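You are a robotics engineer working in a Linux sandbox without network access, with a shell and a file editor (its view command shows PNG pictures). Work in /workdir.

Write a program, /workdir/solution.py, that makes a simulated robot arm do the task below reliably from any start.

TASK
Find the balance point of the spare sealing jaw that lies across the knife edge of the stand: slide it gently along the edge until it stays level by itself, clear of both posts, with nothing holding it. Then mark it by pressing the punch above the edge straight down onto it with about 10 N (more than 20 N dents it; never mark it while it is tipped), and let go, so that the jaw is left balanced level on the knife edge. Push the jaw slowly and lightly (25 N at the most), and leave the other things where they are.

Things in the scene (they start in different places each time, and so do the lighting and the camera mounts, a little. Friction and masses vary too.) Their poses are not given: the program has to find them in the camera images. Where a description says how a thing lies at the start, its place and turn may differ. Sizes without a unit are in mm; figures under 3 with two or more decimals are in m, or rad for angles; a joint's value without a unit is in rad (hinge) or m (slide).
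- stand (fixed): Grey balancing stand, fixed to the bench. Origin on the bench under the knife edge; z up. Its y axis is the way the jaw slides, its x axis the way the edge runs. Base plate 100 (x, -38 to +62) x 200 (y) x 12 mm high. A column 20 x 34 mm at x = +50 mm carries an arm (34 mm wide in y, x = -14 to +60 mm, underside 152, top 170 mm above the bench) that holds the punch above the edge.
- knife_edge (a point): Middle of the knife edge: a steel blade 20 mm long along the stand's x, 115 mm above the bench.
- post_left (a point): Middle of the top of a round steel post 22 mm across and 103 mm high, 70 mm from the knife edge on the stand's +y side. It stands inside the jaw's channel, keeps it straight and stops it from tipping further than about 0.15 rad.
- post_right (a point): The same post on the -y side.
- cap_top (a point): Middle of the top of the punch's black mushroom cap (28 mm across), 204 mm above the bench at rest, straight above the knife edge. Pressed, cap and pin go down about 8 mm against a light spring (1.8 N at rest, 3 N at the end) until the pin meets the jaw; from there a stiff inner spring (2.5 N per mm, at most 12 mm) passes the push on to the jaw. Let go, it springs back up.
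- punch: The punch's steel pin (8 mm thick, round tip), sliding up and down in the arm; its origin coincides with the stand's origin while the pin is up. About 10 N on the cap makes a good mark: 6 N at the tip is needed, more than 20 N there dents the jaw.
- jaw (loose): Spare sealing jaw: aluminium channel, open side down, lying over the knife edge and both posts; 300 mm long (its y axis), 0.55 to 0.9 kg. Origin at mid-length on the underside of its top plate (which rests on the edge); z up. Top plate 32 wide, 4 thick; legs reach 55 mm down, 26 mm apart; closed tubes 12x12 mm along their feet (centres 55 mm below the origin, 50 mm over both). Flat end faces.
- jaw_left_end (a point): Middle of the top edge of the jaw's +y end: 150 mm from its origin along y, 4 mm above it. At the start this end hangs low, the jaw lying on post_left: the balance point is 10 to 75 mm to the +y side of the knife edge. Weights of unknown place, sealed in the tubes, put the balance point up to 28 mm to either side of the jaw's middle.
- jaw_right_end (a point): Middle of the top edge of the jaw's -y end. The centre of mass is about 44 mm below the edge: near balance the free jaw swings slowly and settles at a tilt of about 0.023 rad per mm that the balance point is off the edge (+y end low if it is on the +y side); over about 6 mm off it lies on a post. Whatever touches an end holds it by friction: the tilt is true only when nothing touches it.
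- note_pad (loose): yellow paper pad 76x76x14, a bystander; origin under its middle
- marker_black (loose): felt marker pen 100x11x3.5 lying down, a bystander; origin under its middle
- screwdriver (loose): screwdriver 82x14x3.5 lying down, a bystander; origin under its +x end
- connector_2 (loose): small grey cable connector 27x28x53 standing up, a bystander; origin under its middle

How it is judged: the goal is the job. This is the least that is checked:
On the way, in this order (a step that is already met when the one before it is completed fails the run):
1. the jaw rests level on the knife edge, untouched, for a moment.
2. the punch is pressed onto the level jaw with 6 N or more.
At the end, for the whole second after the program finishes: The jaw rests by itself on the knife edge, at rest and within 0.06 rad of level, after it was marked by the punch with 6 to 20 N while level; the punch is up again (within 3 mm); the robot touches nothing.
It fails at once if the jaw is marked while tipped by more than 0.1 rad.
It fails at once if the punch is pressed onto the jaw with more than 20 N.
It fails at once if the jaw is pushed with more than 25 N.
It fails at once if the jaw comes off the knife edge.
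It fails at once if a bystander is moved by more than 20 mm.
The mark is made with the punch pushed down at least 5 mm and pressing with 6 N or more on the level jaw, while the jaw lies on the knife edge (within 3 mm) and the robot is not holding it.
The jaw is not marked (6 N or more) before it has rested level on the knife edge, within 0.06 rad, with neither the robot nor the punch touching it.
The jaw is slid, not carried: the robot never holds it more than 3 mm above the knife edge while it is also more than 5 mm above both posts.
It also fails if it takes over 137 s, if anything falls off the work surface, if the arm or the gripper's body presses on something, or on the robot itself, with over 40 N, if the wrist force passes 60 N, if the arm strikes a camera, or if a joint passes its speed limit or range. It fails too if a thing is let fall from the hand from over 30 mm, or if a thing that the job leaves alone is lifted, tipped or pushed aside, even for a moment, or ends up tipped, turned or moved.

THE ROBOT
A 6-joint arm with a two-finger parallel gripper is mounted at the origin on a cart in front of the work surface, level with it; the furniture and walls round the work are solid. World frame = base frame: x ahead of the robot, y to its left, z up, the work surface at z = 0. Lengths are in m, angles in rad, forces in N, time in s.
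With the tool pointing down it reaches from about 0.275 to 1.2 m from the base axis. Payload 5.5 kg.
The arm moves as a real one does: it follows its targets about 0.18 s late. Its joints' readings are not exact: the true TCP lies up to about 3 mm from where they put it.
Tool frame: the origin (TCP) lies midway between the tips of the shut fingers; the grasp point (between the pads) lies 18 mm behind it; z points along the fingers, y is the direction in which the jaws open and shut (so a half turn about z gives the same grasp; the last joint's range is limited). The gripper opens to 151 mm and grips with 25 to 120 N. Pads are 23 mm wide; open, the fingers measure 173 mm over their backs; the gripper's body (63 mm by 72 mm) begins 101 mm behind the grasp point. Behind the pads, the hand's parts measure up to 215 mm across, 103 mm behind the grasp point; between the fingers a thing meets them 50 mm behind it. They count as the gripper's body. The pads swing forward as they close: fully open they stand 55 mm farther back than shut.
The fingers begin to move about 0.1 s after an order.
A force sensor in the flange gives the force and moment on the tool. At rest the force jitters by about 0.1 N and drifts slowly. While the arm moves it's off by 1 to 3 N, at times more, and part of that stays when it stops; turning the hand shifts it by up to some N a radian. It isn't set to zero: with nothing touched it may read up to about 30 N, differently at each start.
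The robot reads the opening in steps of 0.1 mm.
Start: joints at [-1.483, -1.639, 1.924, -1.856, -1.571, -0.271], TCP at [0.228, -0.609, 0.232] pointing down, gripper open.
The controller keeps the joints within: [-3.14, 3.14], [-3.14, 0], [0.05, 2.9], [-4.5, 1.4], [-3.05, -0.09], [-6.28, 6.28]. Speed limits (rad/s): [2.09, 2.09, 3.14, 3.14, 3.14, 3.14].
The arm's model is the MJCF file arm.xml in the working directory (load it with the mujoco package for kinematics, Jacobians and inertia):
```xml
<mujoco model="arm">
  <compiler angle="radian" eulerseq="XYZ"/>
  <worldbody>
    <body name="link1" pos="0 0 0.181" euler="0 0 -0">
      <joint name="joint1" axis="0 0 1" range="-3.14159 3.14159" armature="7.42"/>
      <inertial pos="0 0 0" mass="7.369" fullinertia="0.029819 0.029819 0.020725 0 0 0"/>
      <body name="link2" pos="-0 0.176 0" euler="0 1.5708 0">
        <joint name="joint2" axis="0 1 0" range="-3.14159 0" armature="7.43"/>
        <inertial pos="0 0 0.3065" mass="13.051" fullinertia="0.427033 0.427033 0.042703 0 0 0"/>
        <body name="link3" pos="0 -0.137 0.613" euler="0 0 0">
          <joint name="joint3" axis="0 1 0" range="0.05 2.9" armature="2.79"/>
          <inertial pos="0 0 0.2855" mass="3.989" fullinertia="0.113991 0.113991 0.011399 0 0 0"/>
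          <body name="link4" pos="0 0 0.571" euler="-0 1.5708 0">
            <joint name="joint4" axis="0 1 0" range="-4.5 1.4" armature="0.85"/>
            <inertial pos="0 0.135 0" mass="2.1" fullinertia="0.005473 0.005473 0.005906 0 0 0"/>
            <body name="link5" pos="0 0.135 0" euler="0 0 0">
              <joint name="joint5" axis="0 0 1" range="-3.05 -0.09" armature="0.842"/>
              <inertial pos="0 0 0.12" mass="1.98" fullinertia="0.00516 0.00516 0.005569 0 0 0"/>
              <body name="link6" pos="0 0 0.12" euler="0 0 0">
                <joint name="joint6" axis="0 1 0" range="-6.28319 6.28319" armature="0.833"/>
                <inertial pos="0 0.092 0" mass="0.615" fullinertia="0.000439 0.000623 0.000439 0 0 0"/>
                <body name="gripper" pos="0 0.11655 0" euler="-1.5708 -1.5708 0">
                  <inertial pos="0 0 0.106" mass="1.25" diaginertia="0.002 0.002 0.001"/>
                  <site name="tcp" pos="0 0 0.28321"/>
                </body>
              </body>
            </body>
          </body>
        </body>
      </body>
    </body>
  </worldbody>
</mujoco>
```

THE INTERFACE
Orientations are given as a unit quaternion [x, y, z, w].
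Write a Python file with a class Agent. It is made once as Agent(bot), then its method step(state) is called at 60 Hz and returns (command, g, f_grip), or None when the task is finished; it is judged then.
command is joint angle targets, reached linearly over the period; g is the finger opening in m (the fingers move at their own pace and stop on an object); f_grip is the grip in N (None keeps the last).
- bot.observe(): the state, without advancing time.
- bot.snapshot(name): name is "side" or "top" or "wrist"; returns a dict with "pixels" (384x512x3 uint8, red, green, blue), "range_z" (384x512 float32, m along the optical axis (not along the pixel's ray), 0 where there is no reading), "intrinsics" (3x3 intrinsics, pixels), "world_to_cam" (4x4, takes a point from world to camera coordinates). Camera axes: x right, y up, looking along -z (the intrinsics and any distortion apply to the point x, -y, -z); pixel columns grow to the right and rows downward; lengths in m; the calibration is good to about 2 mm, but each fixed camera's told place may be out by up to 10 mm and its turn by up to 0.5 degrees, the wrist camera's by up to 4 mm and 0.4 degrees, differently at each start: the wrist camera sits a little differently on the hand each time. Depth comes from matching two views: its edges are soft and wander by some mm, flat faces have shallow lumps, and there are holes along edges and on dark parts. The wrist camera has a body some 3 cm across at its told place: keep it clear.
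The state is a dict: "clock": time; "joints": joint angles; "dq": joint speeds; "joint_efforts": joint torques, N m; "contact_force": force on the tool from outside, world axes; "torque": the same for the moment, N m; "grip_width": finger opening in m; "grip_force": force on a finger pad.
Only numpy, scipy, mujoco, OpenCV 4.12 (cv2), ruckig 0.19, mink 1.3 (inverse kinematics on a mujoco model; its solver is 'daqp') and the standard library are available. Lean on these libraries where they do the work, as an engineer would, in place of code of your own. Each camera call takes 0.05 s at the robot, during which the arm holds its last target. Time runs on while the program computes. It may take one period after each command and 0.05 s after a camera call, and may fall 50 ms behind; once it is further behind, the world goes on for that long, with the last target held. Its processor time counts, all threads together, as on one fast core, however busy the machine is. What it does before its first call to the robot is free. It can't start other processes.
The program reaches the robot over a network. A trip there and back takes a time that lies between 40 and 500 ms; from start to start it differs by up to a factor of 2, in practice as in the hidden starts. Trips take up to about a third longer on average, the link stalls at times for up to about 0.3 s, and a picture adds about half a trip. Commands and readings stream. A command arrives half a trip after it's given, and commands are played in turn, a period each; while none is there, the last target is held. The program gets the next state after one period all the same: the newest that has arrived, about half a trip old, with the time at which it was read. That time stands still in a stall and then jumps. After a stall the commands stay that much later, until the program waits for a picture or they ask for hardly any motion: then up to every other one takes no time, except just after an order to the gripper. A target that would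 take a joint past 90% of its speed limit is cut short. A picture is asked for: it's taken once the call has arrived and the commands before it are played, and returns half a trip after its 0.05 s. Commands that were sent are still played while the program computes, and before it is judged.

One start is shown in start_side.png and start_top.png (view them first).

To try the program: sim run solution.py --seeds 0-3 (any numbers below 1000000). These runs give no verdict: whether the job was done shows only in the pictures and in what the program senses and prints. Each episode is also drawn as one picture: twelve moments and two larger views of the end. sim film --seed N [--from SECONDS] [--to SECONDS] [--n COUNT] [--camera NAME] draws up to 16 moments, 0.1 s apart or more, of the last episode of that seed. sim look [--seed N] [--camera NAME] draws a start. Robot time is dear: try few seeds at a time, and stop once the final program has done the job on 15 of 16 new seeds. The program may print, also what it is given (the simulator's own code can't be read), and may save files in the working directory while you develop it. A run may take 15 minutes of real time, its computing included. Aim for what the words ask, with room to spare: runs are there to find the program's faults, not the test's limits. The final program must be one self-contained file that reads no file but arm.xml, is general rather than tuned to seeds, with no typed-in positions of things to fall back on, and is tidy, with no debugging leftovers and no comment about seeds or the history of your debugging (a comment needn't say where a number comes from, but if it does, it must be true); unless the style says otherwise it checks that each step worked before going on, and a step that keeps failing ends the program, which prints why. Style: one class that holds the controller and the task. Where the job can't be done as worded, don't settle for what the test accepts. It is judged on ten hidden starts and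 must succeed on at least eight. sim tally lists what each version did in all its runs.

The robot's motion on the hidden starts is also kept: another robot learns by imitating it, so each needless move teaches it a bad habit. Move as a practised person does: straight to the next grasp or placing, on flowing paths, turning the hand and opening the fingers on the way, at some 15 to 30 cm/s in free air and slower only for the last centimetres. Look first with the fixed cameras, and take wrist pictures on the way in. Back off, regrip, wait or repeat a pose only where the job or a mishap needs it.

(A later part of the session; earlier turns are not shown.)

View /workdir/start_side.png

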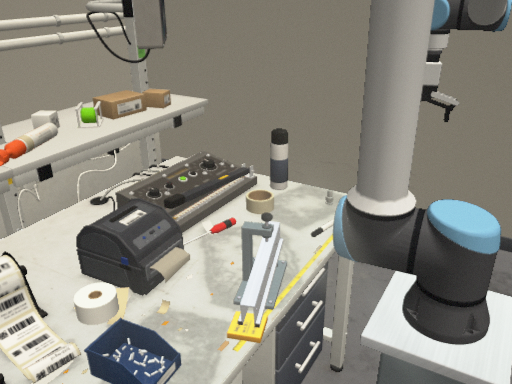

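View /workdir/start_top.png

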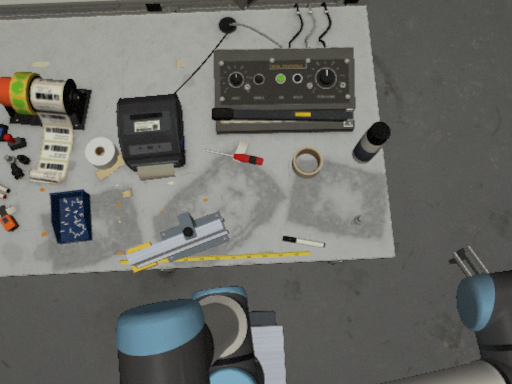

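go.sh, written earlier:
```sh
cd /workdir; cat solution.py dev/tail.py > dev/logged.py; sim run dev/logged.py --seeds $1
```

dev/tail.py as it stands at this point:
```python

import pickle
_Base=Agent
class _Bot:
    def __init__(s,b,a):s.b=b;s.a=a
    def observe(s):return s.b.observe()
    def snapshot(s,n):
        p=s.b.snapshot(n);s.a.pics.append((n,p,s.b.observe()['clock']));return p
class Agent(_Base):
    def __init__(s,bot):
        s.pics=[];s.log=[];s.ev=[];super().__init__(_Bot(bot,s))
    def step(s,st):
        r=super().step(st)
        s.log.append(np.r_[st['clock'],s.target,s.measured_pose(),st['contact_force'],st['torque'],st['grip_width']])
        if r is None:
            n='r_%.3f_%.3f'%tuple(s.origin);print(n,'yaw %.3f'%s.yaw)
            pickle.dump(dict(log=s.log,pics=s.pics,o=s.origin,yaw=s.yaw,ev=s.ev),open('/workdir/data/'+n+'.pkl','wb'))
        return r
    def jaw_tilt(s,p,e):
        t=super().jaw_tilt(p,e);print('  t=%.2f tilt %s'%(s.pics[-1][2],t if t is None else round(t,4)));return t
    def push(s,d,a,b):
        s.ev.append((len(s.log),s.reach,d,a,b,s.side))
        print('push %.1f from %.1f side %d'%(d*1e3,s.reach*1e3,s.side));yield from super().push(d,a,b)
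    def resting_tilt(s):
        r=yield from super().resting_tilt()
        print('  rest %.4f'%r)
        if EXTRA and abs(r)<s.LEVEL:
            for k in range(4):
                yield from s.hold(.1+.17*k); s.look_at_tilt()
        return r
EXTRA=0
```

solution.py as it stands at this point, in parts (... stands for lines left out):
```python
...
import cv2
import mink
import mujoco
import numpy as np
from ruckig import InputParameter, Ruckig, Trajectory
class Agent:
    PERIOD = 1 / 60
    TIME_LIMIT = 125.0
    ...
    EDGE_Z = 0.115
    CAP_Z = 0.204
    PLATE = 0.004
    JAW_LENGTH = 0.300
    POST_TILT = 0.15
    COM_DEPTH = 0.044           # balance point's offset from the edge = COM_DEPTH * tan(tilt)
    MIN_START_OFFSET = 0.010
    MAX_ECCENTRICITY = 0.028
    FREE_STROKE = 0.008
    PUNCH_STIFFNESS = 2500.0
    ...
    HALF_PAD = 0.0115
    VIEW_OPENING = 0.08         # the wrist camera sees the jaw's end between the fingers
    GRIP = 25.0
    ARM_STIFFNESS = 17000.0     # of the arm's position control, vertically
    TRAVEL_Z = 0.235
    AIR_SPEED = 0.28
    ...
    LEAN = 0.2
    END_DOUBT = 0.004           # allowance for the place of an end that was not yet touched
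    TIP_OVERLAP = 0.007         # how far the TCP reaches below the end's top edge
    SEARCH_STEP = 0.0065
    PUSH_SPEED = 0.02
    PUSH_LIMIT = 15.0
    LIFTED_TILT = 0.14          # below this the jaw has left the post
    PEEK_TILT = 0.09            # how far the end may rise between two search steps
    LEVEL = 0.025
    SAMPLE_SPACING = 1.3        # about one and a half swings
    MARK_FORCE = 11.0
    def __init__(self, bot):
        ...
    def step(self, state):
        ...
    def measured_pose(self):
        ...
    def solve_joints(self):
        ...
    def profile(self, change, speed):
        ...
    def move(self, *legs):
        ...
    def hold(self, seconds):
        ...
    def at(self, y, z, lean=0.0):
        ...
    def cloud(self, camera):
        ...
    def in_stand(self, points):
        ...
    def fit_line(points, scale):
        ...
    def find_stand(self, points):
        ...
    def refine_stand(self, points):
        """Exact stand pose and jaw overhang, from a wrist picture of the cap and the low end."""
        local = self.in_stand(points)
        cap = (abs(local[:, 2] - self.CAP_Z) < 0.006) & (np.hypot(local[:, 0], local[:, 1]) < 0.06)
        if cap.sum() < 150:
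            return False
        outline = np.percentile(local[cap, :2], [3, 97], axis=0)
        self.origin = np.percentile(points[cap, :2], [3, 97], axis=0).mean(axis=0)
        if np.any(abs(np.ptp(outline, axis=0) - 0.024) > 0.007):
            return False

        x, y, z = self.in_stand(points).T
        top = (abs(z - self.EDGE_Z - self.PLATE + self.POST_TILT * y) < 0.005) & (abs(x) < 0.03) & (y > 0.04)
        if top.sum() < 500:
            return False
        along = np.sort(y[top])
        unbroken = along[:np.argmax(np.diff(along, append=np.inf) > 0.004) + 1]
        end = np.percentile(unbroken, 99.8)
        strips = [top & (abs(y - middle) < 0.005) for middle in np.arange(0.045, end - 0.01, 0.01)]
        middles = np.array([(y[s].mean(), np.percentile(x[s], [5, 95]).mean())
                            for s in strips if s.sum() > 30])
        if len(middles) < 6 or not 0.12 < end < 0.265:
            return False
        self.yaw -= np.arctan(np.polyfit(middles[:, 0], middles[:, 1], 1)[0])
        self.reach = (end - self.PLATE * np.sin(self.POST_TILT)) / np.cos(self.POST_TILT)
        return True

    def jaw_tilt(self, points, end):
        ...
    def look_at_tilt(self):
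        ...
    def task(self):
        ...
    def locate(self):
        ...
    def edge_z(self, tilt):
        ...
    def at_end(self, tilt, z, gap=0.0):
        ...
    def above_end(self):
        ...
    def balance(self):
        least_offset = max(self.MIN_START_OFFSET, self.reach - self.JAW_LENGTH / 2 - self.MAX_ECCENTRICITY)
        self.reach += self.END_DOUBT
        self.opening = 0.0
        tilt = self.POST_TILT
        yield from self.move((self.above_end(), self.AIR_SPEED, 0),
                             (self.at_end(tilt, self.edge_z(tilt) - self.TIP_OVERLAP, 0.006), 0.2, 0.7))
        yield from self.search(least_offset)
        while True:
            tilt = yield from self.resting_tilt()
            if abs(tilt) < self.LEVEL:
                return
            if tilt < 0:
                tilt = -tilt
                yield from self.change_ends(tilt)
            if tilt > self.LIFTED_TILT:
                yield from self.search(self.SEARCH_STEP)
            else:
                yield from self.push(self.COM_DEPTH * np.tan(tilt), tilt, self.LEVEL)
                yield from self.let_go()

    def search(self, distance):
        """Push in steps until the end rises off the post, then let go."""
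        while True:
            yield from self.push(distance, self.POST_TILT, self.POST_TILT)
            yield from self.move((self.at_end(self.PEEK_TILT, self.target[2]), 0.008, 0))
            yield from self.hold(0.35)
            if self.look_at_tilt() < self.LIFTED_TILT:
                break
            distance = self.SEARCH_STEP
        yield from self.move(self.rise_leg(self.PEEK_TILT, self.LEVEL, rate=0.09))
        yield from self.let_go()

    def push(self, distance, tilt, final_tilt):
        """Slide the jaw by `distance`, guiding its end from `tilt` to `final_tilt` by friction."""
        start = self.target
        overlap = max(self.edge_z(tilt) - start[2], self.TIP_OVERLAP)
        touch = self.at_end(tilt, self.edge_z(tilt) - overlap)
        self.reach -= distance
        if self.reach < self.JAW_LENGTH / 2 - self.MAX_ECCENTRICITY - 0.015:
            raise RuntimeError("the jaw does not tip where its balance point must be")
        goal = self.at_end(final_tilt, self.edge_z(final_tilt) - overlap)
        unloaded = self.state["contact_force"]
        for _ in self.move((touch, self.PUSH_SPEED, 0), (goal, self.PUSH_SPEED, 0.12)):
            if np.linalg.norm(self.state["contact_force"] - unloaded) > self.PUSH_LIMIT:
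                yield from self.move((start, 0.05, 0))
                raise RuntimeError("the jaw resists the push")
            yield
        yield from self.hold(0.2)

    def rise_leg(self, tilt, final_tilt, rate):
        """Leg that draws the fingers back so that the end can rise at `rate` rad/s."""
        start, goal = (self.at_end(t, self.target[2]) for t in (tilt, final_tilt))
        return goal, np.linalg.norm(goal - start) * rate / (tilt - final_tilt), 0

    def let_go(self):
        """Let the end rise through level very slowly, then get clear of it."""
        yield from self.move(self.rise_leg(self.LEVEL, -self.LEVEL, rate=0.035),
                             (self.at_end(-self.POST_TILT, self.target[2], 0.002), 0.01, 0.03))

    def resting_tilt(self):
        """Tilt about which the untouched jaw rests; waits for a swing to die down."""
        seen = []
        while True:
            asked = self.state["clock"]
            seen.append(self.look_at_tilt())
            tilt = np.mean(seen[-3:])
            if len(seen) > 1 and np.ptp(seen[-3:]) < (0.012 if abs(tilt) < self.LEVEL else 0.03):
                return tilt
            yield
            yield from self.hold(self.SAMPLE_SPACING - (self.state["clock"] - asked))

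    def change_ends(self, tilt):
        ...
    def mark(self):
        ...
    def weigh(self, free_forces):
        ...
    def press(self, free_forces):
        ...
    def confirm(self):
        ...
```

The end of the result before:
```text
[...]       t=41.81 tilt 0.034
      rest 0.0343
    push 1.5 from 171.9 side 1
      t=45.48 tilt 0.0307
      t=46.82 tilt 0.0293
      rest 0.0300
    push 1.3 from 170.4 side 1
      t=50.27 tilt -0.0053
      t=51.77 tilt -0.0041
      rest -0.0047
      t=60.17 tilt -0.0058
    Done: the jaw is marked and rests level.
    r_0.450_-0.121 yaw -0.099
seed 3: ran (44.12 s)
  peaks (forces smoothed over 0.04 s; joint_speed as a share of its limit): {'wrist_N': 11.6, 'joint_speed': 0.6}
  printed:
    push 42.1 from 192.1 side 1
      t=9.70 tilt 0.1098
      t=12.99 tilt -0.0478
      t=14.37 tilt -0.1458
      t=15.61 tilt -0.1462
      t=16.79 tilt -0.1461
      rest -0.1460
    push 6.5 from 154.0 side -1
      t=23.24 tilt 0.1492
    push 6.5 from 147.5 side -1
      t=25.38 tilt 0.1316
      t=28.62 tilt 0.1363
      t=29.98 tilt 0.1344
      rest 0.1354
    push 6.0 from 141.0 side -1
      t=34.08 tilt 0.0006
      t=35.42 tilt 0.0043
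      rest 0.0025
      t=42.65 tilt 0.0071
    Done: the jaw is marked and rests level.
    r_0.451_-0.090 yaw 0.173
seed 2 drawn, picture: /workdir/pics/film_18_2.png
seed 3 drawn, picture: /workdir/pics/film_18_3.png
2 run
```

```bash
cd /workdir; python - <<'E'
s=open('solution.py').read()
def rep(a,b):
    global s
    assert s.count(a)==1,a
    s=s.replace(a,b)
rep('''tilt), tilt, self.LEVEL)
                yield from self.let_go()''','''tilt), tilt)
                yield from self.let_go(tilt)''')
rep("self.push(distance, self.POST_TILT, self.POST_TILT)","self.push(distance, self.POST_TILT)")
rep('''        yield from self.move(self.rise_leg(self.PEEK_TILT, self.LEVEL, rate=0.09))
        yield from self.let_go()
''','''        yield from self.let_go(self.PEEK_TILT)
''')
rep('''    def push(self, distance, tilt, final_tilt):
        """Slide the jaw by `distance`, guiding its end from `tilt` to `final_tilt` by friction."""''','''    def push(self, distance, tilt):
        """Slide the jaw by `distance` along its own slope; friction keeps it at `tilt`."""''')
rep("self.at_end(final_tilt, self.edge_z(final_tilt) - overlap)","self.at_end(tilt, self.edge_z(tilt) - overlap)")
rep(s[s.index("    def rise_leg"):s.index("    def resting_tilt")],'''    def let_go(self, tilt):
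        """Draw back so that the end rises from `tilt`, slowest through level, then get clear of it."""
        legs, z = [], self.target[2]
        for low, high, rate in ((tilt, self.LEVEL, 0.09), (self.LEVEL, -self.LEVEL, 0.035)):
            if low > high:
                start, goal = self.at_end(low, z), self.at_end(high, z)
                legs.append((goal, np.linalg.norm(goal - start) * rate / (low - high), 0.03))
        yield from self.move(*legs, (self.at_end(-self.POST_TILT, z, 0.002), 0.01, 0.03))

''')
rep("        if np.any(abs(np.ptp(outline, axis=0) - 0.024) > 0.007):\n            return False\n","        if np.any(abs(np.ptp(outline, axis=0) - 0.022) > 0.006):    # not the whole top of the cap\n            return False\n")
open('solution.py','w').write(s)
t=open('dev/tail.py').read().replace("d,a,b):","d,a):").replace("push(d,a,b)","push(d,a)").replace("d,a,b,s.side","d,a,a,s.side")
open('dev/tail.py','w').write(t)
E
cat solution.py dev/tail.py > dev/over.py; cat >> dev/over.py <<'E'
_L=Agent
class Agent(_L):
    first=True
    def push(s,d,a):
        if s.first: s.first=False; d=s.reach-.1655
        yield from super().push(d,a)
E
sim run dev/over.py --seeds 2; sh dev/go.sh 5-7; cat solution.py
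```

```text
seed 2: ran (44.48 s)
  peaks (forces smoothed over 0.04 s; joint_speed as a share of its limit): {'wrist_N': 12.89, 'joint_speed': 0.6}
  printed:
    push 32.3 from 197.8 side 1
      t=9.89 tilt 0.1052
      t=13.40 tilt -0.0391
      t=14.64 tilt -0.0873
      t=15.93 tilt -0.0962
      t=17.19 tilt -0.0592
      t=18.48 tilt -0.0736
      t=19.61 tilt -0.0754
      rest -0.0694
    push 3.1 from 138.5 side -1
      t=27.83 tilt 0.0793
      t=29.18 tilt 0.0799
      rest 0.0796
    push 3.5 from 135.4 side -1
      t=33.46 tilt -0.0006
      t=34.77 tilt 0.0002
      rest -0.0002
      t=42.92 tilt 0.0037
    Done: the jaw is marked and rests level.
    r_0.450_-0.121 yaw -0.099
seed 2 drawn, picture: /workdir/pics/film_19_2.png
1 run
seed 5: ran (29.37 s)
  peaks (forces smoothed over 0.04 s; joint_speed as a share of its limit): {'wrist_N': 12.3, 'joint_speed': 0.33}
  printed:
    push 10.0 from 191.7 side 1
      t=8.87 tilt 0.1096
      t=12.38 tilt 0.1143
      t=13.68 tilt 0.1123
      rest 0.1133
    push 5.0 from 181.7 side 1
      t=18.49 tilt 0.002
      t=19.82 tilt 0.002
      rest 0.0020
      t=27.81 tilt 0.0089
    Done: the jaw is marked and rests level.
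    r_0.479_-0.040 yaw -0.004
seed 6: ran (37.38 s)
  peaks (forces smoothed over 0.04 s; joint_speed as a share of its limit): {'wrist_N': 11.73, 'joint_speed': 0.27}
  printed:
    push 19.8 from 201.8 side 1
      t=9.51 tilt 0.1502
    push 6.5 from 182.0 side 1
      t=12.10 tilt 0.1497
    push 6.5 from 175.5 side 1
      t=14.59 tilt 0.1482
    push 6.5 from 169.0 side 1
      t=17.23 tilt 0.1051
      t=20.82 tilt 0.0998
      t=21.94 tilt 0.1006
      rest 0.1002
    push 4.4 from 162.5 side 1
      t=26.69 tilt 0.0069
      t=27.85 tilt 0.0082
      rest 0.0076
      t=35.83 tilt 0.0096
    Done: the jaw is marked and rests level.
    r_0.576_-0.132 yaw 0.052
seed 7: ran (42.32 s)
  peaks (forces smoothed over 0.04 s; joint_speed as a share of its limit): {'wrist_N': 11.89, 'joint_speed': 0.3}
  printed:
    push 25.5 from 207.5 side 1
      t=9.56 tilt 0.1487
    push 6.5 from 182.0 side 1
      t=12.07 tilt 0.1472
    push 6.5 from 175.5 side 1
      t=14.32 tilt 0.1469
    push 6.5 from 169.0 side 1
      t=16.55 tilt 0.1482
    push 6.5 from 162.5 side 1
      t=18.77 tilt 0.1471
    push 6.5 from 156.0 side 1
      t=20.99 tilt 0.1452
    push 6.5 from 149.5 side 1
      t=23.13 tilt 0.1269
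      t=26.32 tilt 0.1341
      t=27.65 tilt 0.1356
      rest 0.1349
    push 6.0 from 143.0 side 1
      t=32.53 tilt 0.0019
      t=33.77 tilt 0.0097
      rest 0.0058
      t=40.82 tilt 0.008
    Done: the jaw is marked and rests level.
    r_0.559_0.008 yaw -0.025
seed 5 drawn, picture: /workdir/pics/film_22_5.png
seed 6 drawn, picture: /workdir/pics/film_22_6.png
seed 7 drawn, picture: /workdir/pics/film_22_7.png
3 run
"""Balance the sealing jaw on the knife edge, mark it with the punch and let go.

The shut fingers push the jaw's low end.  A touched jaw does not show its true tilt, so after each
push the fingers ease off and the wrist camera measures the tilt.  While the jaw lies on a post the
pushes are too short to skip the range in which it swings freely; in that range the tilt tells how
far is left to go.  The jaw is hardly damped, so the fingers lean over its end: drawn back slowly,
they let the end rise to its resting tilt without setting it swinging.

Units are m, rad, N and s.  A pose is (x, y, z, heading, lean) of the downward-pointing tool.
"""
import cv2
import mink
import mujoco
import numpy as np
from ruckig import InputParameter, Ruckig, Trajectory


class Agent:
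    PERIOD = 1 / 60
    TIME_LIMIT = 125.0

    # Stand and jaw
    EDGE_Z = 0.115
    CAP_Z = 0.204
    PLATE = 0.004
    JAW_LENGTH = 0.300
    POST_TILT = 0.15
    COM_DEPTH = 0.044           # balance point's offset from the edge = COM_DEPTH * tan(tilt)
    MIN_START_OFFSET = 0.010
    MAX_ECCENTRICITY = 0.028
    FREE_STROKE = 0.008
    PUNCH_STIFFNESS = 2500.0

    # Hand
    HALF_PAD = 0.0115
    VIEW_OPENING = 0.08         # the wrist camera sees the jaw's end between the fingers
    GRIP = 25.0
    ARM_STIFFNESS = 17000.0     # of the arm's position control, vertically
    TRAVEL_Z = 0.235
    AIR_SPEED = 0.28

    # Balancing and marking
    LEAN = 0.2
    END_DOUBT = 0.004           # allowance for the place of an end that was not yet touched
    TIP_OVERLAP = 0.007         # how far the TCP reaches below the end's top edge
    SEARCH_STEP = 0.0065
    PUSH_SPEED = 0.02
    PUSH_LIMIT = 15.0
    LIFTED_TILT = 0.14          # below this the jaw has left the post
    PEEK_TILT = 0.09            # how far the end may rise between two search steps
    LEVEL = 0.025
    SAMPLE_SPACING = 1.3        # about one and a half swings
    MARK_FORCE = 11.0

    def __init__(self, bot):
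        self.bot = bot
        self.model = mujoco.MjModel.from_xml_path("arm.xml")
        self.data = mujoco.MjData(self.model)
        self.config = mink.Configuration(self.model)
        self.tool_task = mink.FrameTask("tcp", "site", position_cost=1.0, orientation_cost=1.0)
        self.limits = [mink.ConfigurationLimit(self.model)]
        self.state = None
        self.target = None      # commanded pose, in the world
        self.opening = None
        self.origin = None      # the stand's origin in the world
        self.yaw = None         # the stand's turn about z
        self.side = 1           # the end being pushed: +1 left, -1 right
        self.reach = None       # length of jaw from the knife edge to that end
        self.job = self.task()

    # ---------------------------------------------------------------- control

    def step(self, state):
        self.state = state
        if self.target is None:
            self.config.update(state["joints"])
            self.target = self.measured_pose()
            self.opening = state["grip_width"]
        if state["clock"] > self.TIME_LIMIT:
            print("Stopped: the jaw did not come to rest level in time.")
            return None
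        try:
            next(self.job)
        except StopIteration:
            return None
        return self.solve_joints(), self.opening, self.GRIP

    def measured_pose(self):
        self.data.qpos[:] = self.state["joints"]
        mujoco.mj_kinematics(self.model, self.data)
        tcp = self.data.site("tcp")
        return np.append(tcp.xpos, [np.arctan2(tcp.xmat[3], tcp.xmat[0]), np.arcsin(-tcp.xmat[6])])

    def solve_joints(self):
        rotation = mink.SO3.from_rpy_radians(roll=np.pi, pitch=self.target[4], yaw=self.target[3])
        self.tool_task.set_target(mink.SE3.from_rotation_and_translation(rotation, self.target[:3]))
        for _ in range(2):
            velocity = mink.solve_ik(self.config, [self.tool_task], self.PERIOD, "daqp",
                                     damping=1e-8, limits=self.limits)
            self.config.integrate_inplace(velocity, self.PERIOD)
        return self.config.q.copy()

    def profile(self, change, speed):
        """Per-period increments of a straight, jerk-limited move."""
        length = max(np.linalg.norm(change[:3]), 0.18 * np.linalg.norm(change[3:]), 1e-6)
        request = InputParameter(1)
        request.target_position = [length]
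        request.max_velocity = [speed]
        request.max_acceleration = [0.8]
        request.max_jerk = [4.0]
        trajectory = Trajectory(1)
        Ruckig(1).calculate(request, trajectory)
        times = np.append(np.arange(0, trajectory.duration, self.PERIOD), trajectory.duration)
        share = np.diff([trajectory.at_time(t)[0][0] for t in times]) / length
        return np.outer(share, change)

    def move(self, *legs):
        """Follow legs (pose, speed, overlap); each starts `overlap` s before the previous one ends."""
        increments, start = np.zeros((0, 5)), self.target
        for pose, speed, overlap in legs:
            leg = self.profile(pose - start, speed)
            shared = min(round(overlap / self.PERIOD), len(leg), len(increments))
            increments[len(increments) - shared:] += leg[:shared]
            increments, start = np.vstack([increments, leg[shared:]]), pose
        for increment in increments:
            self.target = self.target + increment
            yield

    def hold(self, seconds):
        for _ in range(round(seconds / self.PERIOD)):
            yield

    def at(self, y, z, lean=0.0):
        """Pose over the jaw's centre line, with the wrist camera facing away from the pushed end."""
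        x, y = self.origin + y * np.array([-np.sin(self.yaw), np.cos(self.yaw)])
        return np.array([x, y, z, self.yaw - self.side * np.pi / 2, lean])

    # ------------------------------------------------------------- perception

    def cloud(self, camera):
        """World points of one picture, with heights measured from the bench as seen in it."""
        picture = self.bot.snapshot(camera)
        k, depth = picture["intrinsics"], picture["range_z"]
        rows, columns = np.nonzero(depth)
        z = depth[rows, columns]
        local = np.column_stack([(columns - k[0, 2]) / k[0, 0] * z, (k[1, 2] - rows) / k[1, 1] * z, -z])
        to_world = np.linalg.inv(picture["world_to_cam"])
        points = local @ to_world[:3, :3].T + to_world[:3, 3]
        points = points[(points[:, 0] > 0.25) & (points[:, 2] > -0.035) & (points[:, 2] < 0.3)]

        bench = points[points[:, 2] < 0.035][::9]
        if len(bench) < 300:
            return points[:0]
        basis = np.column_stack([bench[:, :2], np.ones(len(bench))])
        plane = np.array([0, 0, np.median(bench[:, 2])])
        for band in (0.010, 0.006, 0.003):
            near = abs(basis @ plane - bench[:, 2]) < band
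            plane = np.linalg.lstsq(basis[near], bench[near, 2], rcond=None)[0]
        points[:, 2] -= points[:, :2] @ plane[:2] + plane[2]
        return points

    def in_stand(self, points):
        c, s = np.cos(self.yaw), np.sin(self.yaw)
        return (points - np.append(self.origin, 0)) @ np.array([[c, -s, 0], [s, c, 0], [0, 0, 1]])

    @staticmethod
    def fit_line(points, scale):
        """Robust 2-D line fit: a point on the line and its direction."""
        line = cv2.fitLine(points.astype(np.float32), cv2.DIST_WELSCH, scale, 1e-5, 1e-5)
        line = line.ravel().astype(float)
        return line[2:], line[:2]

    def find_stand(self, points):
        """Rough stand pose: a slim, sloping ridge as long as the jaw, with the punch over it."""
        points = points[(points[:, 2] > 0.07) & (np.hypot(points[:, 0], points[:, 1]) < 1.1)]
        if len(points) < 200:
            return False
        cells = tuple(((points[:, :2] + 1.2) / 0.005).astype(int).T)
        tall = np.zeros((480, 480), np.uint8)
        tall[cells] = 1
        tall = cv2.morphologyEx(tall, cv2.MORPH_CLOSE, np.ones((3, 3)))
        bulky = cv2.dilate(cv2.erode(tall, np.ones((15, 15))), np.ones((21, 21)))
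        tall[bulky > 0] = 0
        count, labels = cv2.connectedComponents(tall)
        labels = labels[cells]
        for label in range(1, count):
            blob = points[labels == label]
            ridge, punch = blob[blob[:, 2] < 0.15], blob[blob[:, 2] > 0.16]
            if len(ridge) < 200 or len(punch) < 20:
                continue
            centre, axis = self.fit_line(ridge[:, :2], 0.02)
            on_line = abs((ridge[:, :2] - centre) @ [axis[1], -axis[0]]) < 0.025
            if on_line.mean() < 0.6:
                continue
            along = (ridge[on_line, :2] - centre) @ axis
            slope = np.polyfit(along, ridge[on_line, 2], 1)[0]
            length = np.ptp(np.percentile(along, [0.5, 99.5]))
            if abs(length - self.JAW_LENGTH) < 0.045 and 0.04 < abs(slope) < 0.25:
                axis = -np.sign(slope) * axis
                self.origin = centre + axis * np.median((punch[:, :2] - centre) @ axis)
                self.yaw = np.arctan2(-axis[0], axis[1])
                return True
        return False

    def refine_stand(self, points):
        """Exact stand pose and jaw overhang, from a wrist picture of the cap and the low end."""
        local = self.in_stand(points)
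        cap = (abs(local[:, 2] - self.CAP_Z) < 0.006) & (np.hypot(local[:, 0], local[:, 1]) < 0.06)
        if cap.sum() < 150:
            return False
        outline = np.percentile(local[cap, :2], [3, 97], axis=0)
        self.origin = np.percentile(points[cap, :2], [3, 97], axis=0).mean(axis=0)
        if np.any(abs(np.ptp(outline, axis=0) - 0.022) > 0.006):    # not the whole top of the cap
            return False

        x, y, z = self.in_stand(points).T
        top = (abs(z - self.EDGE_Z - self.PLATE + self.POST_TILT * y) < 0.005) & (abs(x) < 0.03) & (y > 0.04)
        if top.sum() < 500:
            return False
        along = np.sort(y[top])
        unbroken = along[:np.argmax(np.diff(along, append=np.inf) > 0.004) + 1]
        end = np.percentile(unbroken, 99.8)
        strips = [top & (abs(y - middle) < 0.005) for middle in np.arange(0.045, end - 0.01, 0.01)]
        middles = np.array([(y[s].mean(), np.percentile(x[s], [5, 95]).mean())
                            for s in strips if s.sum() > 30])
        if len(middles) < 6 or not 0.12 < end < 0.265:
            return False
        self.yaw -= np.arctan(np.polyfit(middles[:, 0], middles[:, 1], 1)[0])
        self.reach = (end - self.PLATE * np.sin(self.POST_TILT)) / np.cos(self.POST_TILT)
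        return True

    def jaw_tilt(self, points, end):
        """Tilt seen on one half of the jaw (end = +1 or -1); positive if the pushed end is low."""
        x, y, z = self.in_stand(points).T
        length = self.reach if end == self.side else self.JAW_LENGTH - self.reach
        rise = z - self.EDGE_Z - self.PLATE
        top = (abs(x) < 0.008) & (end * y > 0.03) & (end * y < length - 0.015)
        top &= abs(rise) < 0.18 * abs(y) + 0.004
        if top.sum() < 200:
            return None
        _, direction = self.fit_line(np.column_stack([y[top], z[top]]), 0.002)
        return -self.side * np.arctan(direction[1] / direction[0])

    def look_at_tilt(self):
        for _ in range(3):
            tilt = self.jaw_tilt(self.cloud("wrist"), self.side)
            if tilt is not None:
                return tilt
        raise RuntimeError("the wrist camera does not see the jaw")

    # ------------------------------------------------------------------- task

    def task(self):
        try:
            yield from self.locate()
            yield from self.balance()
            yield from self.mark()
            yield from self.confirm()
            print("Done: the jaw is marked and rests level.")
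        except RuntimeError as reason:
            print(f"Stopped: {reason}.")

    def locate(self):
        if not any(self.find_stand(self.cloud(camera)) for camera in ("top", "side", "top")):
            raise RuntimeError("the fixed cameras do not show the stand with its jaw")
        self.opening = self.VIEW_OPENING
        for height in (self.TRAVEL_Z, self.TRAVEL_Z + 0.04):
            yield from self.move((self.at(0.085, height), self.AIR_SPEED, 0))
            yield from self.hold(0.1)
            if self.refine_stand(self.cloud("wrist")):
                return
        raise RuntimeError("the wrist camera does not show the cap and the jaw's low end")

    def edge_z(self, tilt):
        """Height of the pushed end's top edge."""
        return self.EDGE_Z + self.PLATE * np.cos(tilt) - self.reach * np.sin(tilt)

    def at_end(self, tilt, z, gap=0.0):
        """Pose at height z with the leaning fingers' side `gap` short of the pushed end's top edge."""
        y = self.reach * np.cos(tilt) + self.PLATE * np.sin(tilt) + gap
        y += self.HALF_PAD / np.cos(self.LEAN) + (self.edge_z(tilt) - z) * np.tan(self.LEAN)
        return self.at(self.side * y, z, self.LEAN)

    def above_end(self):
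        """Pose from which the fingers can go straight down past the pushed end."""
        return self.at(self.side * (self.reach + self.HALF_PAD + 0.015), self.TRAVEL_Z, self.LEAN)

    def balance(self):
        least_offset = max(self.MIN_START_OFFSET, self.reach - self.JAW_LENGTH / 2 - self.MAX_ECCENTRICITY)
        self.reach += self.END_DOUBT
        self.opening = 0.0
        tilt = self.POST_TILT
        yield from self.move((self.above_end(), self.AIR_SPEED, 0),
                             (self.at_end(tilt, self.edge_z(tilt) - self.TIP_OVERLAP, 0.006), 0.2, 0.7))
        yield from self.search(least_offset)
        while True:
            tilt = yield from self.resting_tilt()
            if abs(tilt) < self.LEVEL:
                return
            if tilt < 0:
                tilt = -tilt
                yield from self.change_ends(tilt)
            if tilt > self.LIFTED_TILT:
                yield from self.search(self.SEARCH_STEP)
            else:
                yield from self.push(self.COM_DEPTH * np.tan(tilt), tilt)
                yield from self.let_go(tilt)

    def search(self, distance):
        """Push in steps until the end rises off the post, then let go."""
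        while True:
            yield from self.push(distance, self.POST_TILT)
            yield from self.move((self.at_end(self.PEEK_TILT, self.target[2]), 0.008, 0))
            yield from self.hold(0.35)
            if self.look_at_tilt() < self.LIFTED_TILT:
                break
            distance = self.SEARCH_STEP
        yield from self.let_go(self.PEEK_TILT)

    def push(self, distance, tilt):
        """Slide the jaw by `distance` along its own slope; friction keeps it at `tilt`."""
        start = self.target
        overlap = max(self.edge_z(tilt) - start[2], self.TIP_OVERLAP)
        touch = self.at_end(tilt, self.edge_z(tilt) - overlap)
        self.reach -= distance
        if self.reach < self.JAW_LENGTH / 2 - self.MAX_ECCENTRICITY - 0.015:
            raise RuntimeError("the jaw does not tip where its balance point must be")
        goal = self.at_end(tilt, self.edge_z(tilt) - overlap)
        unloaded = self.state["contact_force"]
        for _ in self.move((touch, self.PUSH_SPEED, 0), (goal, self.PUSH_SPEED, 0.12)):
            if np.linalg.norm(self.state["contact_force"] - unloaded) > self.PUSH_LIMIT:
                yield from self.move((start, 0.05, 0))
                raise RuntimeError("the jaw resists the push")
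            yield
        yield from self.hold(0.2)

    def let_go(self, tilt):
        """Draw back so that the end rises from `tilt`, slowest through level, then get clear of it."""
        legs, z = [], self.target[2]
        for low, high, rate in ((tilt, self.LEVEL, 0.09), (self.LEVEL, -self.LEVEL, 0.035)):
            if low > high:
                start, goal = self.at_end(low, z), self.at_end(high, z)
                legs.append((goal, np.linalg.norm(goal - start) * rate / (low - high), 0.03))
        yield from self.move(*legs, (self.at_end(-self.POST_TILT, z, 0.002), 0.01, 0.03))

    def resting_tilt(self):
        """Tilt about which the untouched jaw rests; waits for a swing to die down."""
        seen = []
        while True:
            asked = self.state["clock"]
            seen.append(self.look_at_tilt())
            tilt = np.mean(seen[-3:])
            if len(seen) > 1 and np.ptp(seen[-3:]) < (0.012 if abs(tilt) < self.LEVEL else 0.03):
                return tilt
            yield
            yield from self.hold(self.SAMPLE_SPACING - (self.state["clock"] - asked))

    def change_ends(self, tilt):
        """Cross over the punch to the other end, which hangs low by `tilt`."""
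        up = self.above_end()
        self.side = -self.side
        self.reach = self.JAW_LENGTH - self.reach + self.END_DOUBT
        down = self.at_end(tilt, self.edge_z(tilt) - self.TIP_OVERLAP, 0.006)
        yield from self.move((up, self.AIR_SPEED, 0), (self.above_end(), self.AIR_SPEED, 0.4), (down, 0.2, 0.4))

    def mark(self):
        free_forces = []
        for _ in self.move((self.above_end(), self.AIR_SPEED, 0),
                           (self.at(0, self.TRAVEL_Z), self.AIR_SPEED, 0.45),
                           (self.at(0, self.CAP_Z + 0.010), 0.1, 0.35),
                           (self.at(0, self.CAP_Z - self.FREE_STROKE - 0.002), 0.015, 0.15)):
            self.weigh(free_forces)
            yield
        marked = yield from self.press(free_forces)
        yield from self.move((self.at(0, self.CAP_Z), 0.02, 0), (self.at(0, self.TRAVEL_Z + 0.01), 0.15, 0.15))
        if not marked:
            raise RuntimeError("the punch did not reach the marking force")

    def weigh(self, free_forces):
        """Upward force on the fingers, less the last readings from above the cap (kept in the list)."""
        force = self.state["contact_force"][2]
        if self.measured_pose()[2] > self.CAP_Z + 0.004 or not free_forces:
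            free_forces.append(force)
        return force - np.mean(free_forces[-20:])

    def press(self, free_forces):
        """Bring the force on the cap to MARK_FORCE.

        Each reading pairs a height with a force, so the height that it points to holds however late
        the reading arrives.
        """
        lowest = self.CAP_Z - self.FREE_STROKE - 0.009
        held = 0
        for _ in range(round(6 / self.PERIOD)):
            lacking = self.MARK_FORCE - self.weigh(free_forces)
            goal = self.measured_pose()[2] - lacking / self.PUNCH_STIFFNESS - self.MARK_FORCE / self.ARM_STIFFNESS
            if lacking > -1.5:
                goal = min(goal, self.target[2])
            speed = np.clip(6 * (max(goal, lowest) - self.target[2]), -0.008, 0.008)
            self.target = self.target + [0, 0, speed * self.PERIOD, 0, 0]
            held = held + 1 if -2 < lacking < 0.8 else 0
            if held > 6:
                return True
            yield
        return False

    def confirm(self):
        yield from self.hold(0.2)
        points = self.cloud("wrist")
        tilt = self.jaw_tilt(points, -self.side)
        if tilt is None or abs(tilt) > 2 * self.LEVEL:
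            raise RuntimeError("the jaw is not seen level after the marking")
        x, y, z = self.in_stand(points).T
        if np.sum((np.hypot(x, y) < 0.015) & (abs(z - self.CAP_Z) < 0.003)) < 30:
            raise RuntimeError("the punch is not seen back up")
```

```bash
cd /workdir; python - <<'E'
s=open('solution.py').read()
def rep(a,b):
    global s
    assert s.count(a)==1,a
    s=s.replace(a,b)
rep("with the wrist camera facing away from the pushed end.","with the wrist camera on the side away from the pushed end.")
rep('''            yield from self.mark()
            yield from self.confirm()
            print("Done: the jaw is marked and rests level.")''','''            force = yield from self.mark()
            tilt = yield from self.confirm()
            print(f"Done: marked with {force:.1f} N on the cap; the jaw rests at {tilt:+.3f} rad.")''')
rep('''    def locate(self):
''','''    def locate(self):
        """Find the stand with a fixed camera, then exactly with the wrist camera on the way in."""
''')
rep('''    def balance(self):
''','''    def balance(self):
        """Slide the jaw until it rests level, untouched."""
''')
rep('''    def mark(self):
''','''    def mark(self):
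        """Press the punch and lift off it; returns the force that was reached."""
''')
rep("marked = yield from self.press","force = yield from self.press")
rep('''        if not marked:
            raise RuntimeError("the punch did not reach the marking force")
''','''        if force is None:
            raise RuntimeError("the punch did not reach the marking force")
        return force
''')
rep("Bring the force on the cap to MARK_FORCE.","Bring the force on the cap to MARK_FORCE; returns that force, or None if it is not reached.")
rep('''                return True
            yield
        return False
''','''                return self.MARK_FORCE - lacking
            yield
        return None
''')
rep('''    def confirm(self):
''','''    def confirm(self):
        """Check that the jaw is still level and the punch is up; returns the tilt."""
''')
rep('''not seen back up")
''','''not seen back up")
        return tilt
''')
open('solution.py','w').write(s)
E
sim run solution.py --seeds 100-103; sim run solution.py --seeds 104-107
```

```text
seed 100: ran (45.73 s)
  peaks (forces smoothed over 0.04 s; joint_speed as a share of its limit): {'wrist_N': 11.48, 'joint_speed': 0.32}
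  printed:
    Done: marked with 10.3 N on the cap; the jaw rests at -0.005 rad.
seed 101: ran (38.37 s)
  peaks (forces smoothed over 0.04 s; joint_speed as a share of its limit): {'wrist_N': 11.64, 'joint_speed': 0.28}
  printed:
    Done: marked with 10.3 N on the cap; the jaw rests at -0.007 rad.
seed 102: ran (37.35 s)
  peaks (forces smoothed over 0.04 s; joint_speed as a share of its limit): {'wrist_N': 12.11, 'joint_speed': 0.29}
  printed:
    Done: marked with 10.5 N on the cap; the jaw rests at +0.018 rad.
seed 103: ran (38.15 s)
  peaks (forces smoothed over 0.04 s; joint_speed as a share of its limit): {'wrist_N': 11.58, 'joint_speed': 0.33}
  printed:
    Done: marked with 10.6 N on the cap; the jaw rests at +0.019 rad.
seed 100 drawn, picture: /workdir/pics/film_26_100.png
seed 101 drawn, picture: /workdir/pics/film_26_101.png
seed 102 drawn, picture: /workdir/pics/film_26_102.png
seed 103 drawn, picture: /workdir/pics/film_26_103.png
4 run
seed 104: ran (36.27 s)
  peaks (forces smoothed over 0.04 s; joint_speed as a share of its limit): {'wrist_N': 11.66, 'joint_speed': 0.36}
  printed:
    Done: marked with 10.7 N on the cap; the jaw rests at +0.002 rad.
seed 105: ran (37.15 s)
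  peaks (forces smoothed over 0.04 s; joint_speed as a share of its limit): {'wrist_N': 11.63, 'joint_speed': 0.33}
  printed:
    Done: marked with 10.4 N on the cap; the jaw rests at -0.002 rad.
seed 106: ran (31.8 s)
  peaks (forces smoothed over 0.04 s; joint_speed as a share of its limit): {'wrist_N': 11.45, 'joint_speed': 0.3}
  printed:
    Done: marked with 10.7 N on the cap; the jaw rests at +0.011 rad.
seed 107: ran (46.48 s)
  peaks (forces smoothed over 0.04 s; joint_speed as a share of its limit): {'wrist_N': 12.18, 'joint_speed': 0.3}
  printed:
    Done: marked with 10.7 N on the cap; the jaw rests at +0.001 rad.
seed 104 drawn, picture: /workdir/pics/film_30_104.png
seed 105 drawn, picture: /workdir/pics/film_30_105.png
seed 106 drawn, picture: /workdir/pics/film_30_106.png
seed 107 drawn, picture: /workdir/pics/film_30_107.png
4 run
```

View /workdir/pics/film_26_102.png

```bash
cd /workdir; sim run solution.py --seeds 108-111; sim run solution.py --seeds 112-115
```

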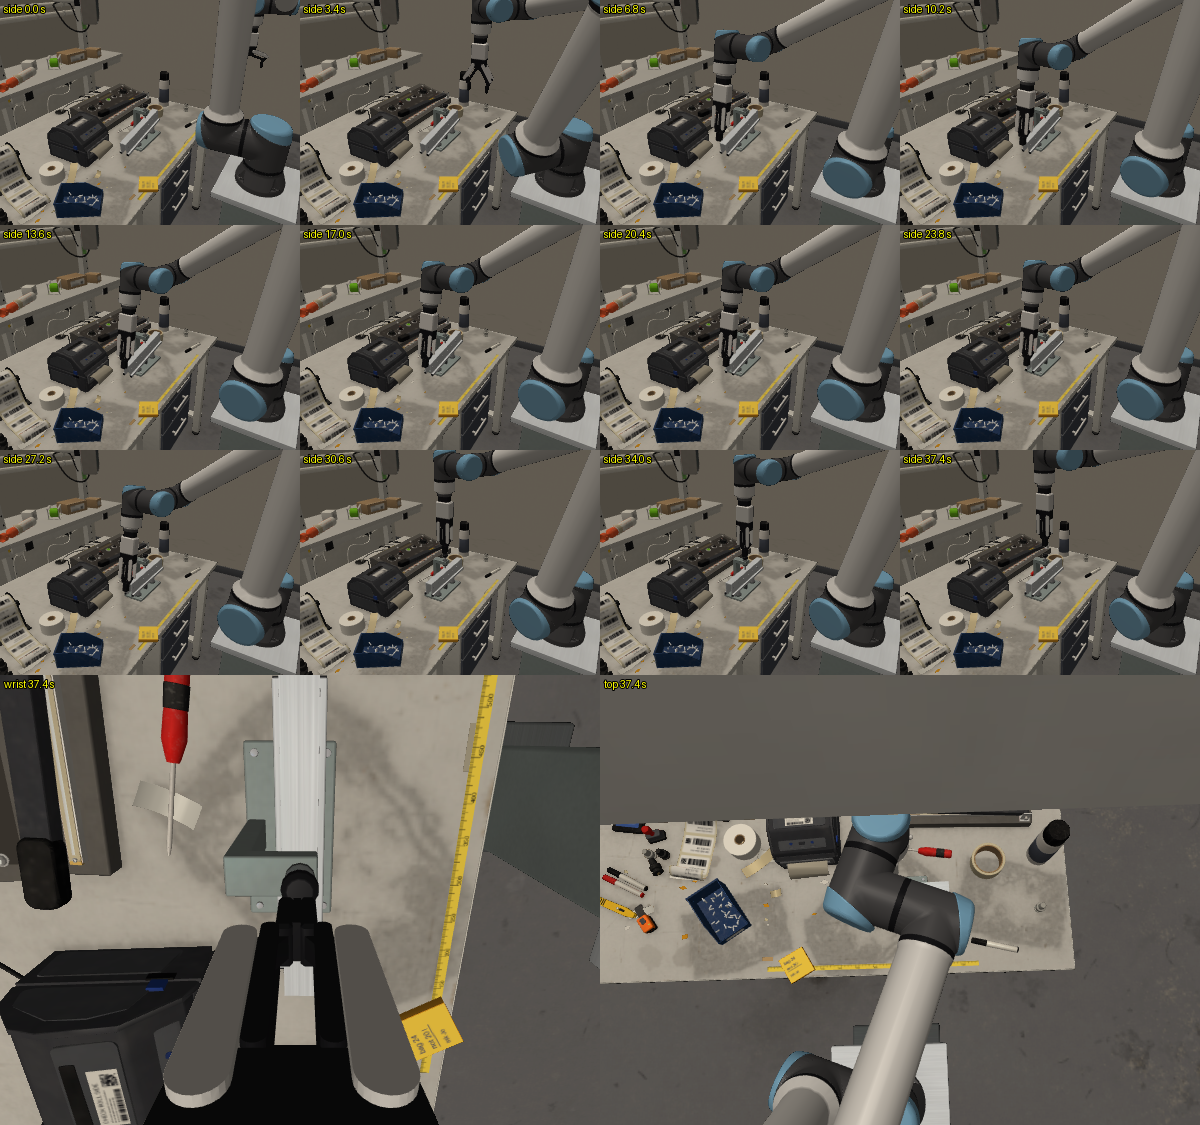

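```text
seed 108: ran (44.21 s)
  peaks (forces smoothed over 0.04 s; joint_speed as a share of its limit): {'wrist_N': 11.85, 'joint_speed': 0.29}
  printed:
    Done: marked with 10.6 N on the cap; the jaw rests at +0.008 rad.
seed 109: ran (38.55 s)
  peaks (forces smoothed over 0.04 s; joint_speed as a share of its limit): {'wrist_N': 11.88, 'joint_speed': 0.28}
  printed:
    Done: marked with 10.4 N on the cap; the jaw rests at +0.000 rad.
seed 110: ran (40.93 s)
  peaks (forces smoothed over 0.04 s; joint_speed as a share of its limit): {'wrist_N': 12.29, 'joint_speed': 0.31}
  printed:
    Done: marked with 10.5 N on the cap; the jaw rests at +0.002 rad.
seed 111: ran (43.91 s)
  peaks (forces smoothed over 0.04 s; joint_speed as a share of its limit): {'wrist_N': 12.13, 'joint_speed': 0.33}
  printed:
    Done: marked with 10.4 N on the cap; the jaw rests at +0.002 rad.
seed 108 drawn, picture: /workdir/pics/film_34_108.png
seed 109 drawn, picture: /workdir/pics/film_34_109.png
seed 110 drawn, picture: /workdir/pics/film_34_110.png
seed 111 drawn, picture: /workdir/pics/film_34_111.png
4 run
seed 112: ran (31.43 s)
  peaks (forces smoothed over 0.04 s; joint_speed as a share of its limit): {'wrist_N': 11.76, 'joint_speed': 0.33}
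  printed:
    Done: marked with 10.4 N on the cap; the jaw rests at -0.009 rad.
seed 113: ran (32.62 s)
  peaks (forces smoothed over 0.04 s; joint_speed as a share of its limit): {'wrist_N': 12.8, 'joint_speed': 0.31}
  printed:
    Done: marked with 10.4 N on the cap; the jaw rests at +0.009 rad.
seed 114: ran (40.21 s)
  peaks (forces smoothed over 0.04 s; joint_speed as a share of its limit): {'wrist_N': 12.08, 'joint_speed': 0.32}
  printed:
    Done: marked with 10.4 N on the cap; the jaw rests at +0.001 rad.
seed 115: ran (34.78 s)
  peaks (forces smoothed over 0.04 s; joint_speed as a share of its limit): {'wrist_N': 11.86, 'joint_speed': 0.33}
  printed:
    Done: marked with 10.8 N on the cap; the jaw rests at +0.001 rad.
seed 112 drawn, picture: /workdir/pics/film_38_112.png
seed 113 drawn, picture: /workdir/pics/film_38_113.png
seed 114 drawn, picture: /workdir/pics/film_38_114.png
seed 115 drawn, picture: /workdir/pics/film_38_115.png
4 run
```

```bash
cd /workdir; python - <<'E'
import cv2,glob,numpy as np
t=[]
for s in range(100,116):
    im=cv2.imread(glob.glob('pics/film_*_%d.png'%s)[0]);a=im[70:225,20:240];b=im[520:675,920:1140]
    t.append(np.hstack([a,b,cv2.convertScaleAbs(cv2.absdiff(a,b),alpha=3)]))
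cv2.imwrite('pics/v.png',np.vstack([np.hstack(t[i:i+2]) for i in range(0,16,2)]))
E
sim tally; grep -n "seed\|debug\|pickle" solution.py; awk 'length>120' solution.py
```

View /workdir/pics/v.png

```text
version 1, dev/probe.py: 6 runs, on seeds 0-5; peak wrist force 0 N, highest fall 0 mm, largest shift of a thing to be left alone 0 mm
version 2, dev/probe2.py: 2 runs, on seeds 0-1; peak wrist force 1 N, highest fall 0 mm, largest shift of a thing to be left alone 0 mm
version 3, dev/logged.py: 2 runs, on seeds 0-1; peak wrist force 3 N, highest fall 0 mm, largest shift of a thing to be left alone 0 mm
version 4, dev/logged.py: 2 runs, on seeds 0-1; peak wrist force 11 N, highest fall 0 mm, largest shift of a thing to be left alone 0 mm
version 5, dev/logged.py: 4 runs, on seeds 0,2-4; peak wrist force 13 N, highest fall 0 mm, largest shift of a thing to be left alone 0 mm
version 6, dev/over.py: 2 runs, on seeds 2-3; peak wrist force 12 N, highest fall 0 mm, largest shift of a thing to be left alone 0 mm
version 7, dev/over.py: 1 runs, on seeds 2; peak wrist force 13 N, highest fall 0 mm, largest shift of a thing to be left alone 0 mm
version 8, dev/logged.py: 3 runs, on seeds 5-7; peak wrist force 12 N, highest fall 0 mm, largest shift of a thing to be left alone 0 mm
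version 9, solution.py as it stands: 16 runs, on seeds 100-115; peak wrist force 13 N, highest fall 0 mm, largest shift of a thing to be left alone 0 mm
```

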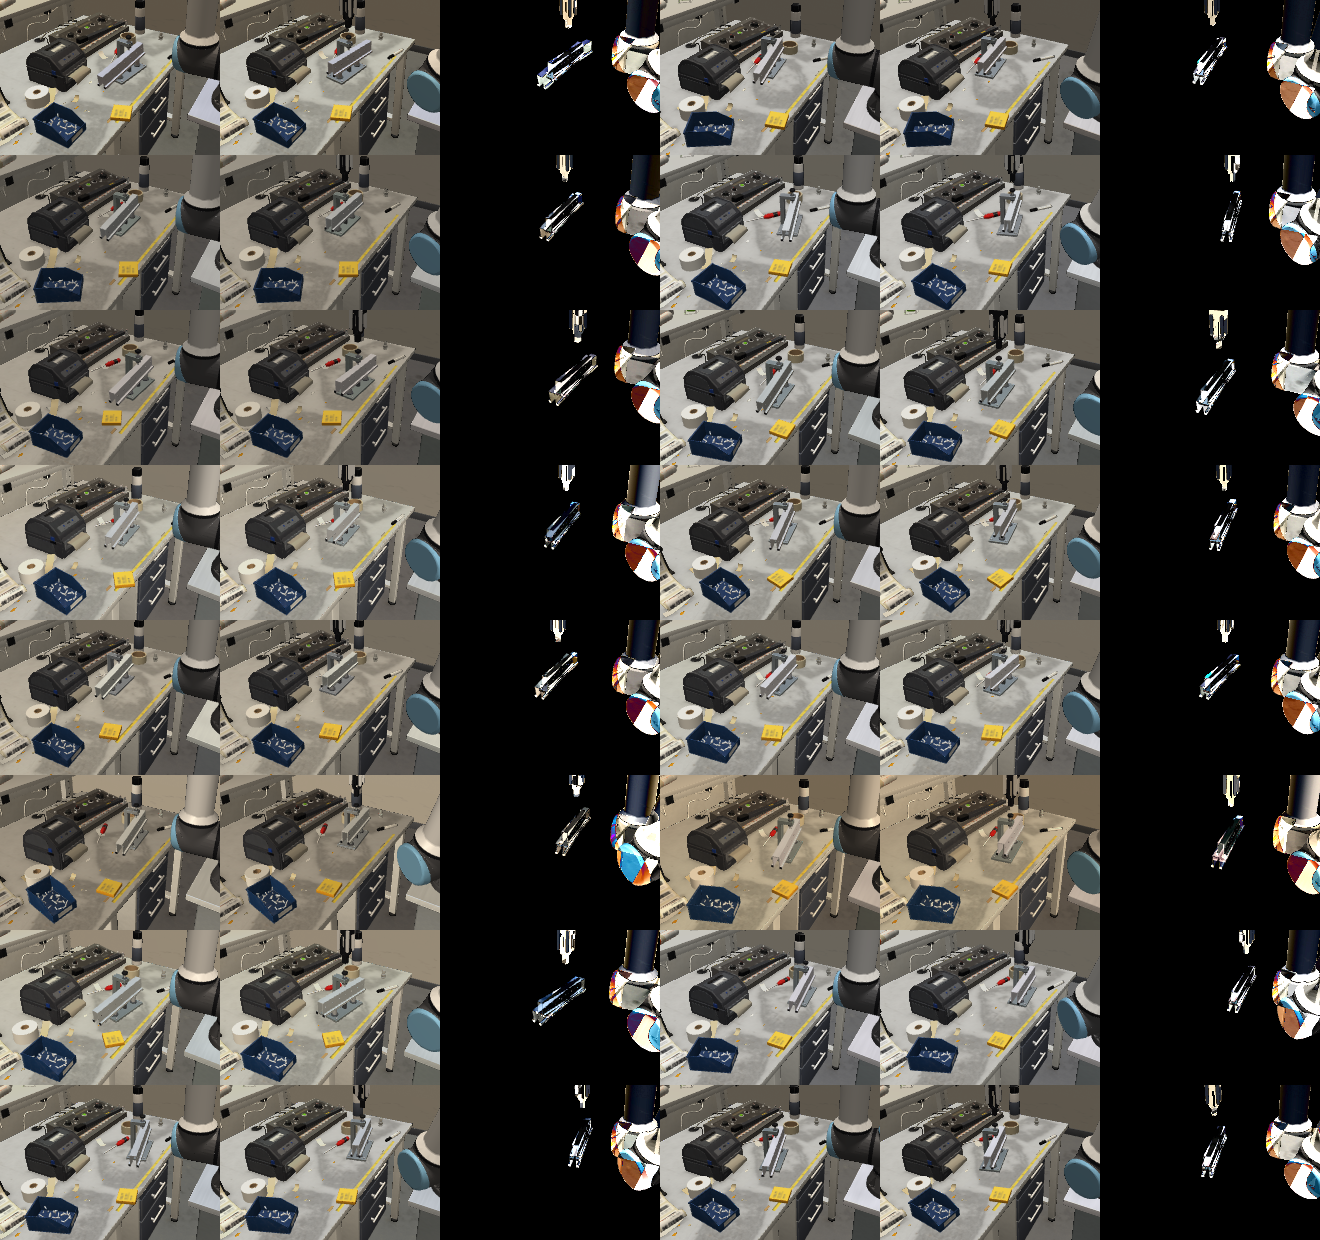

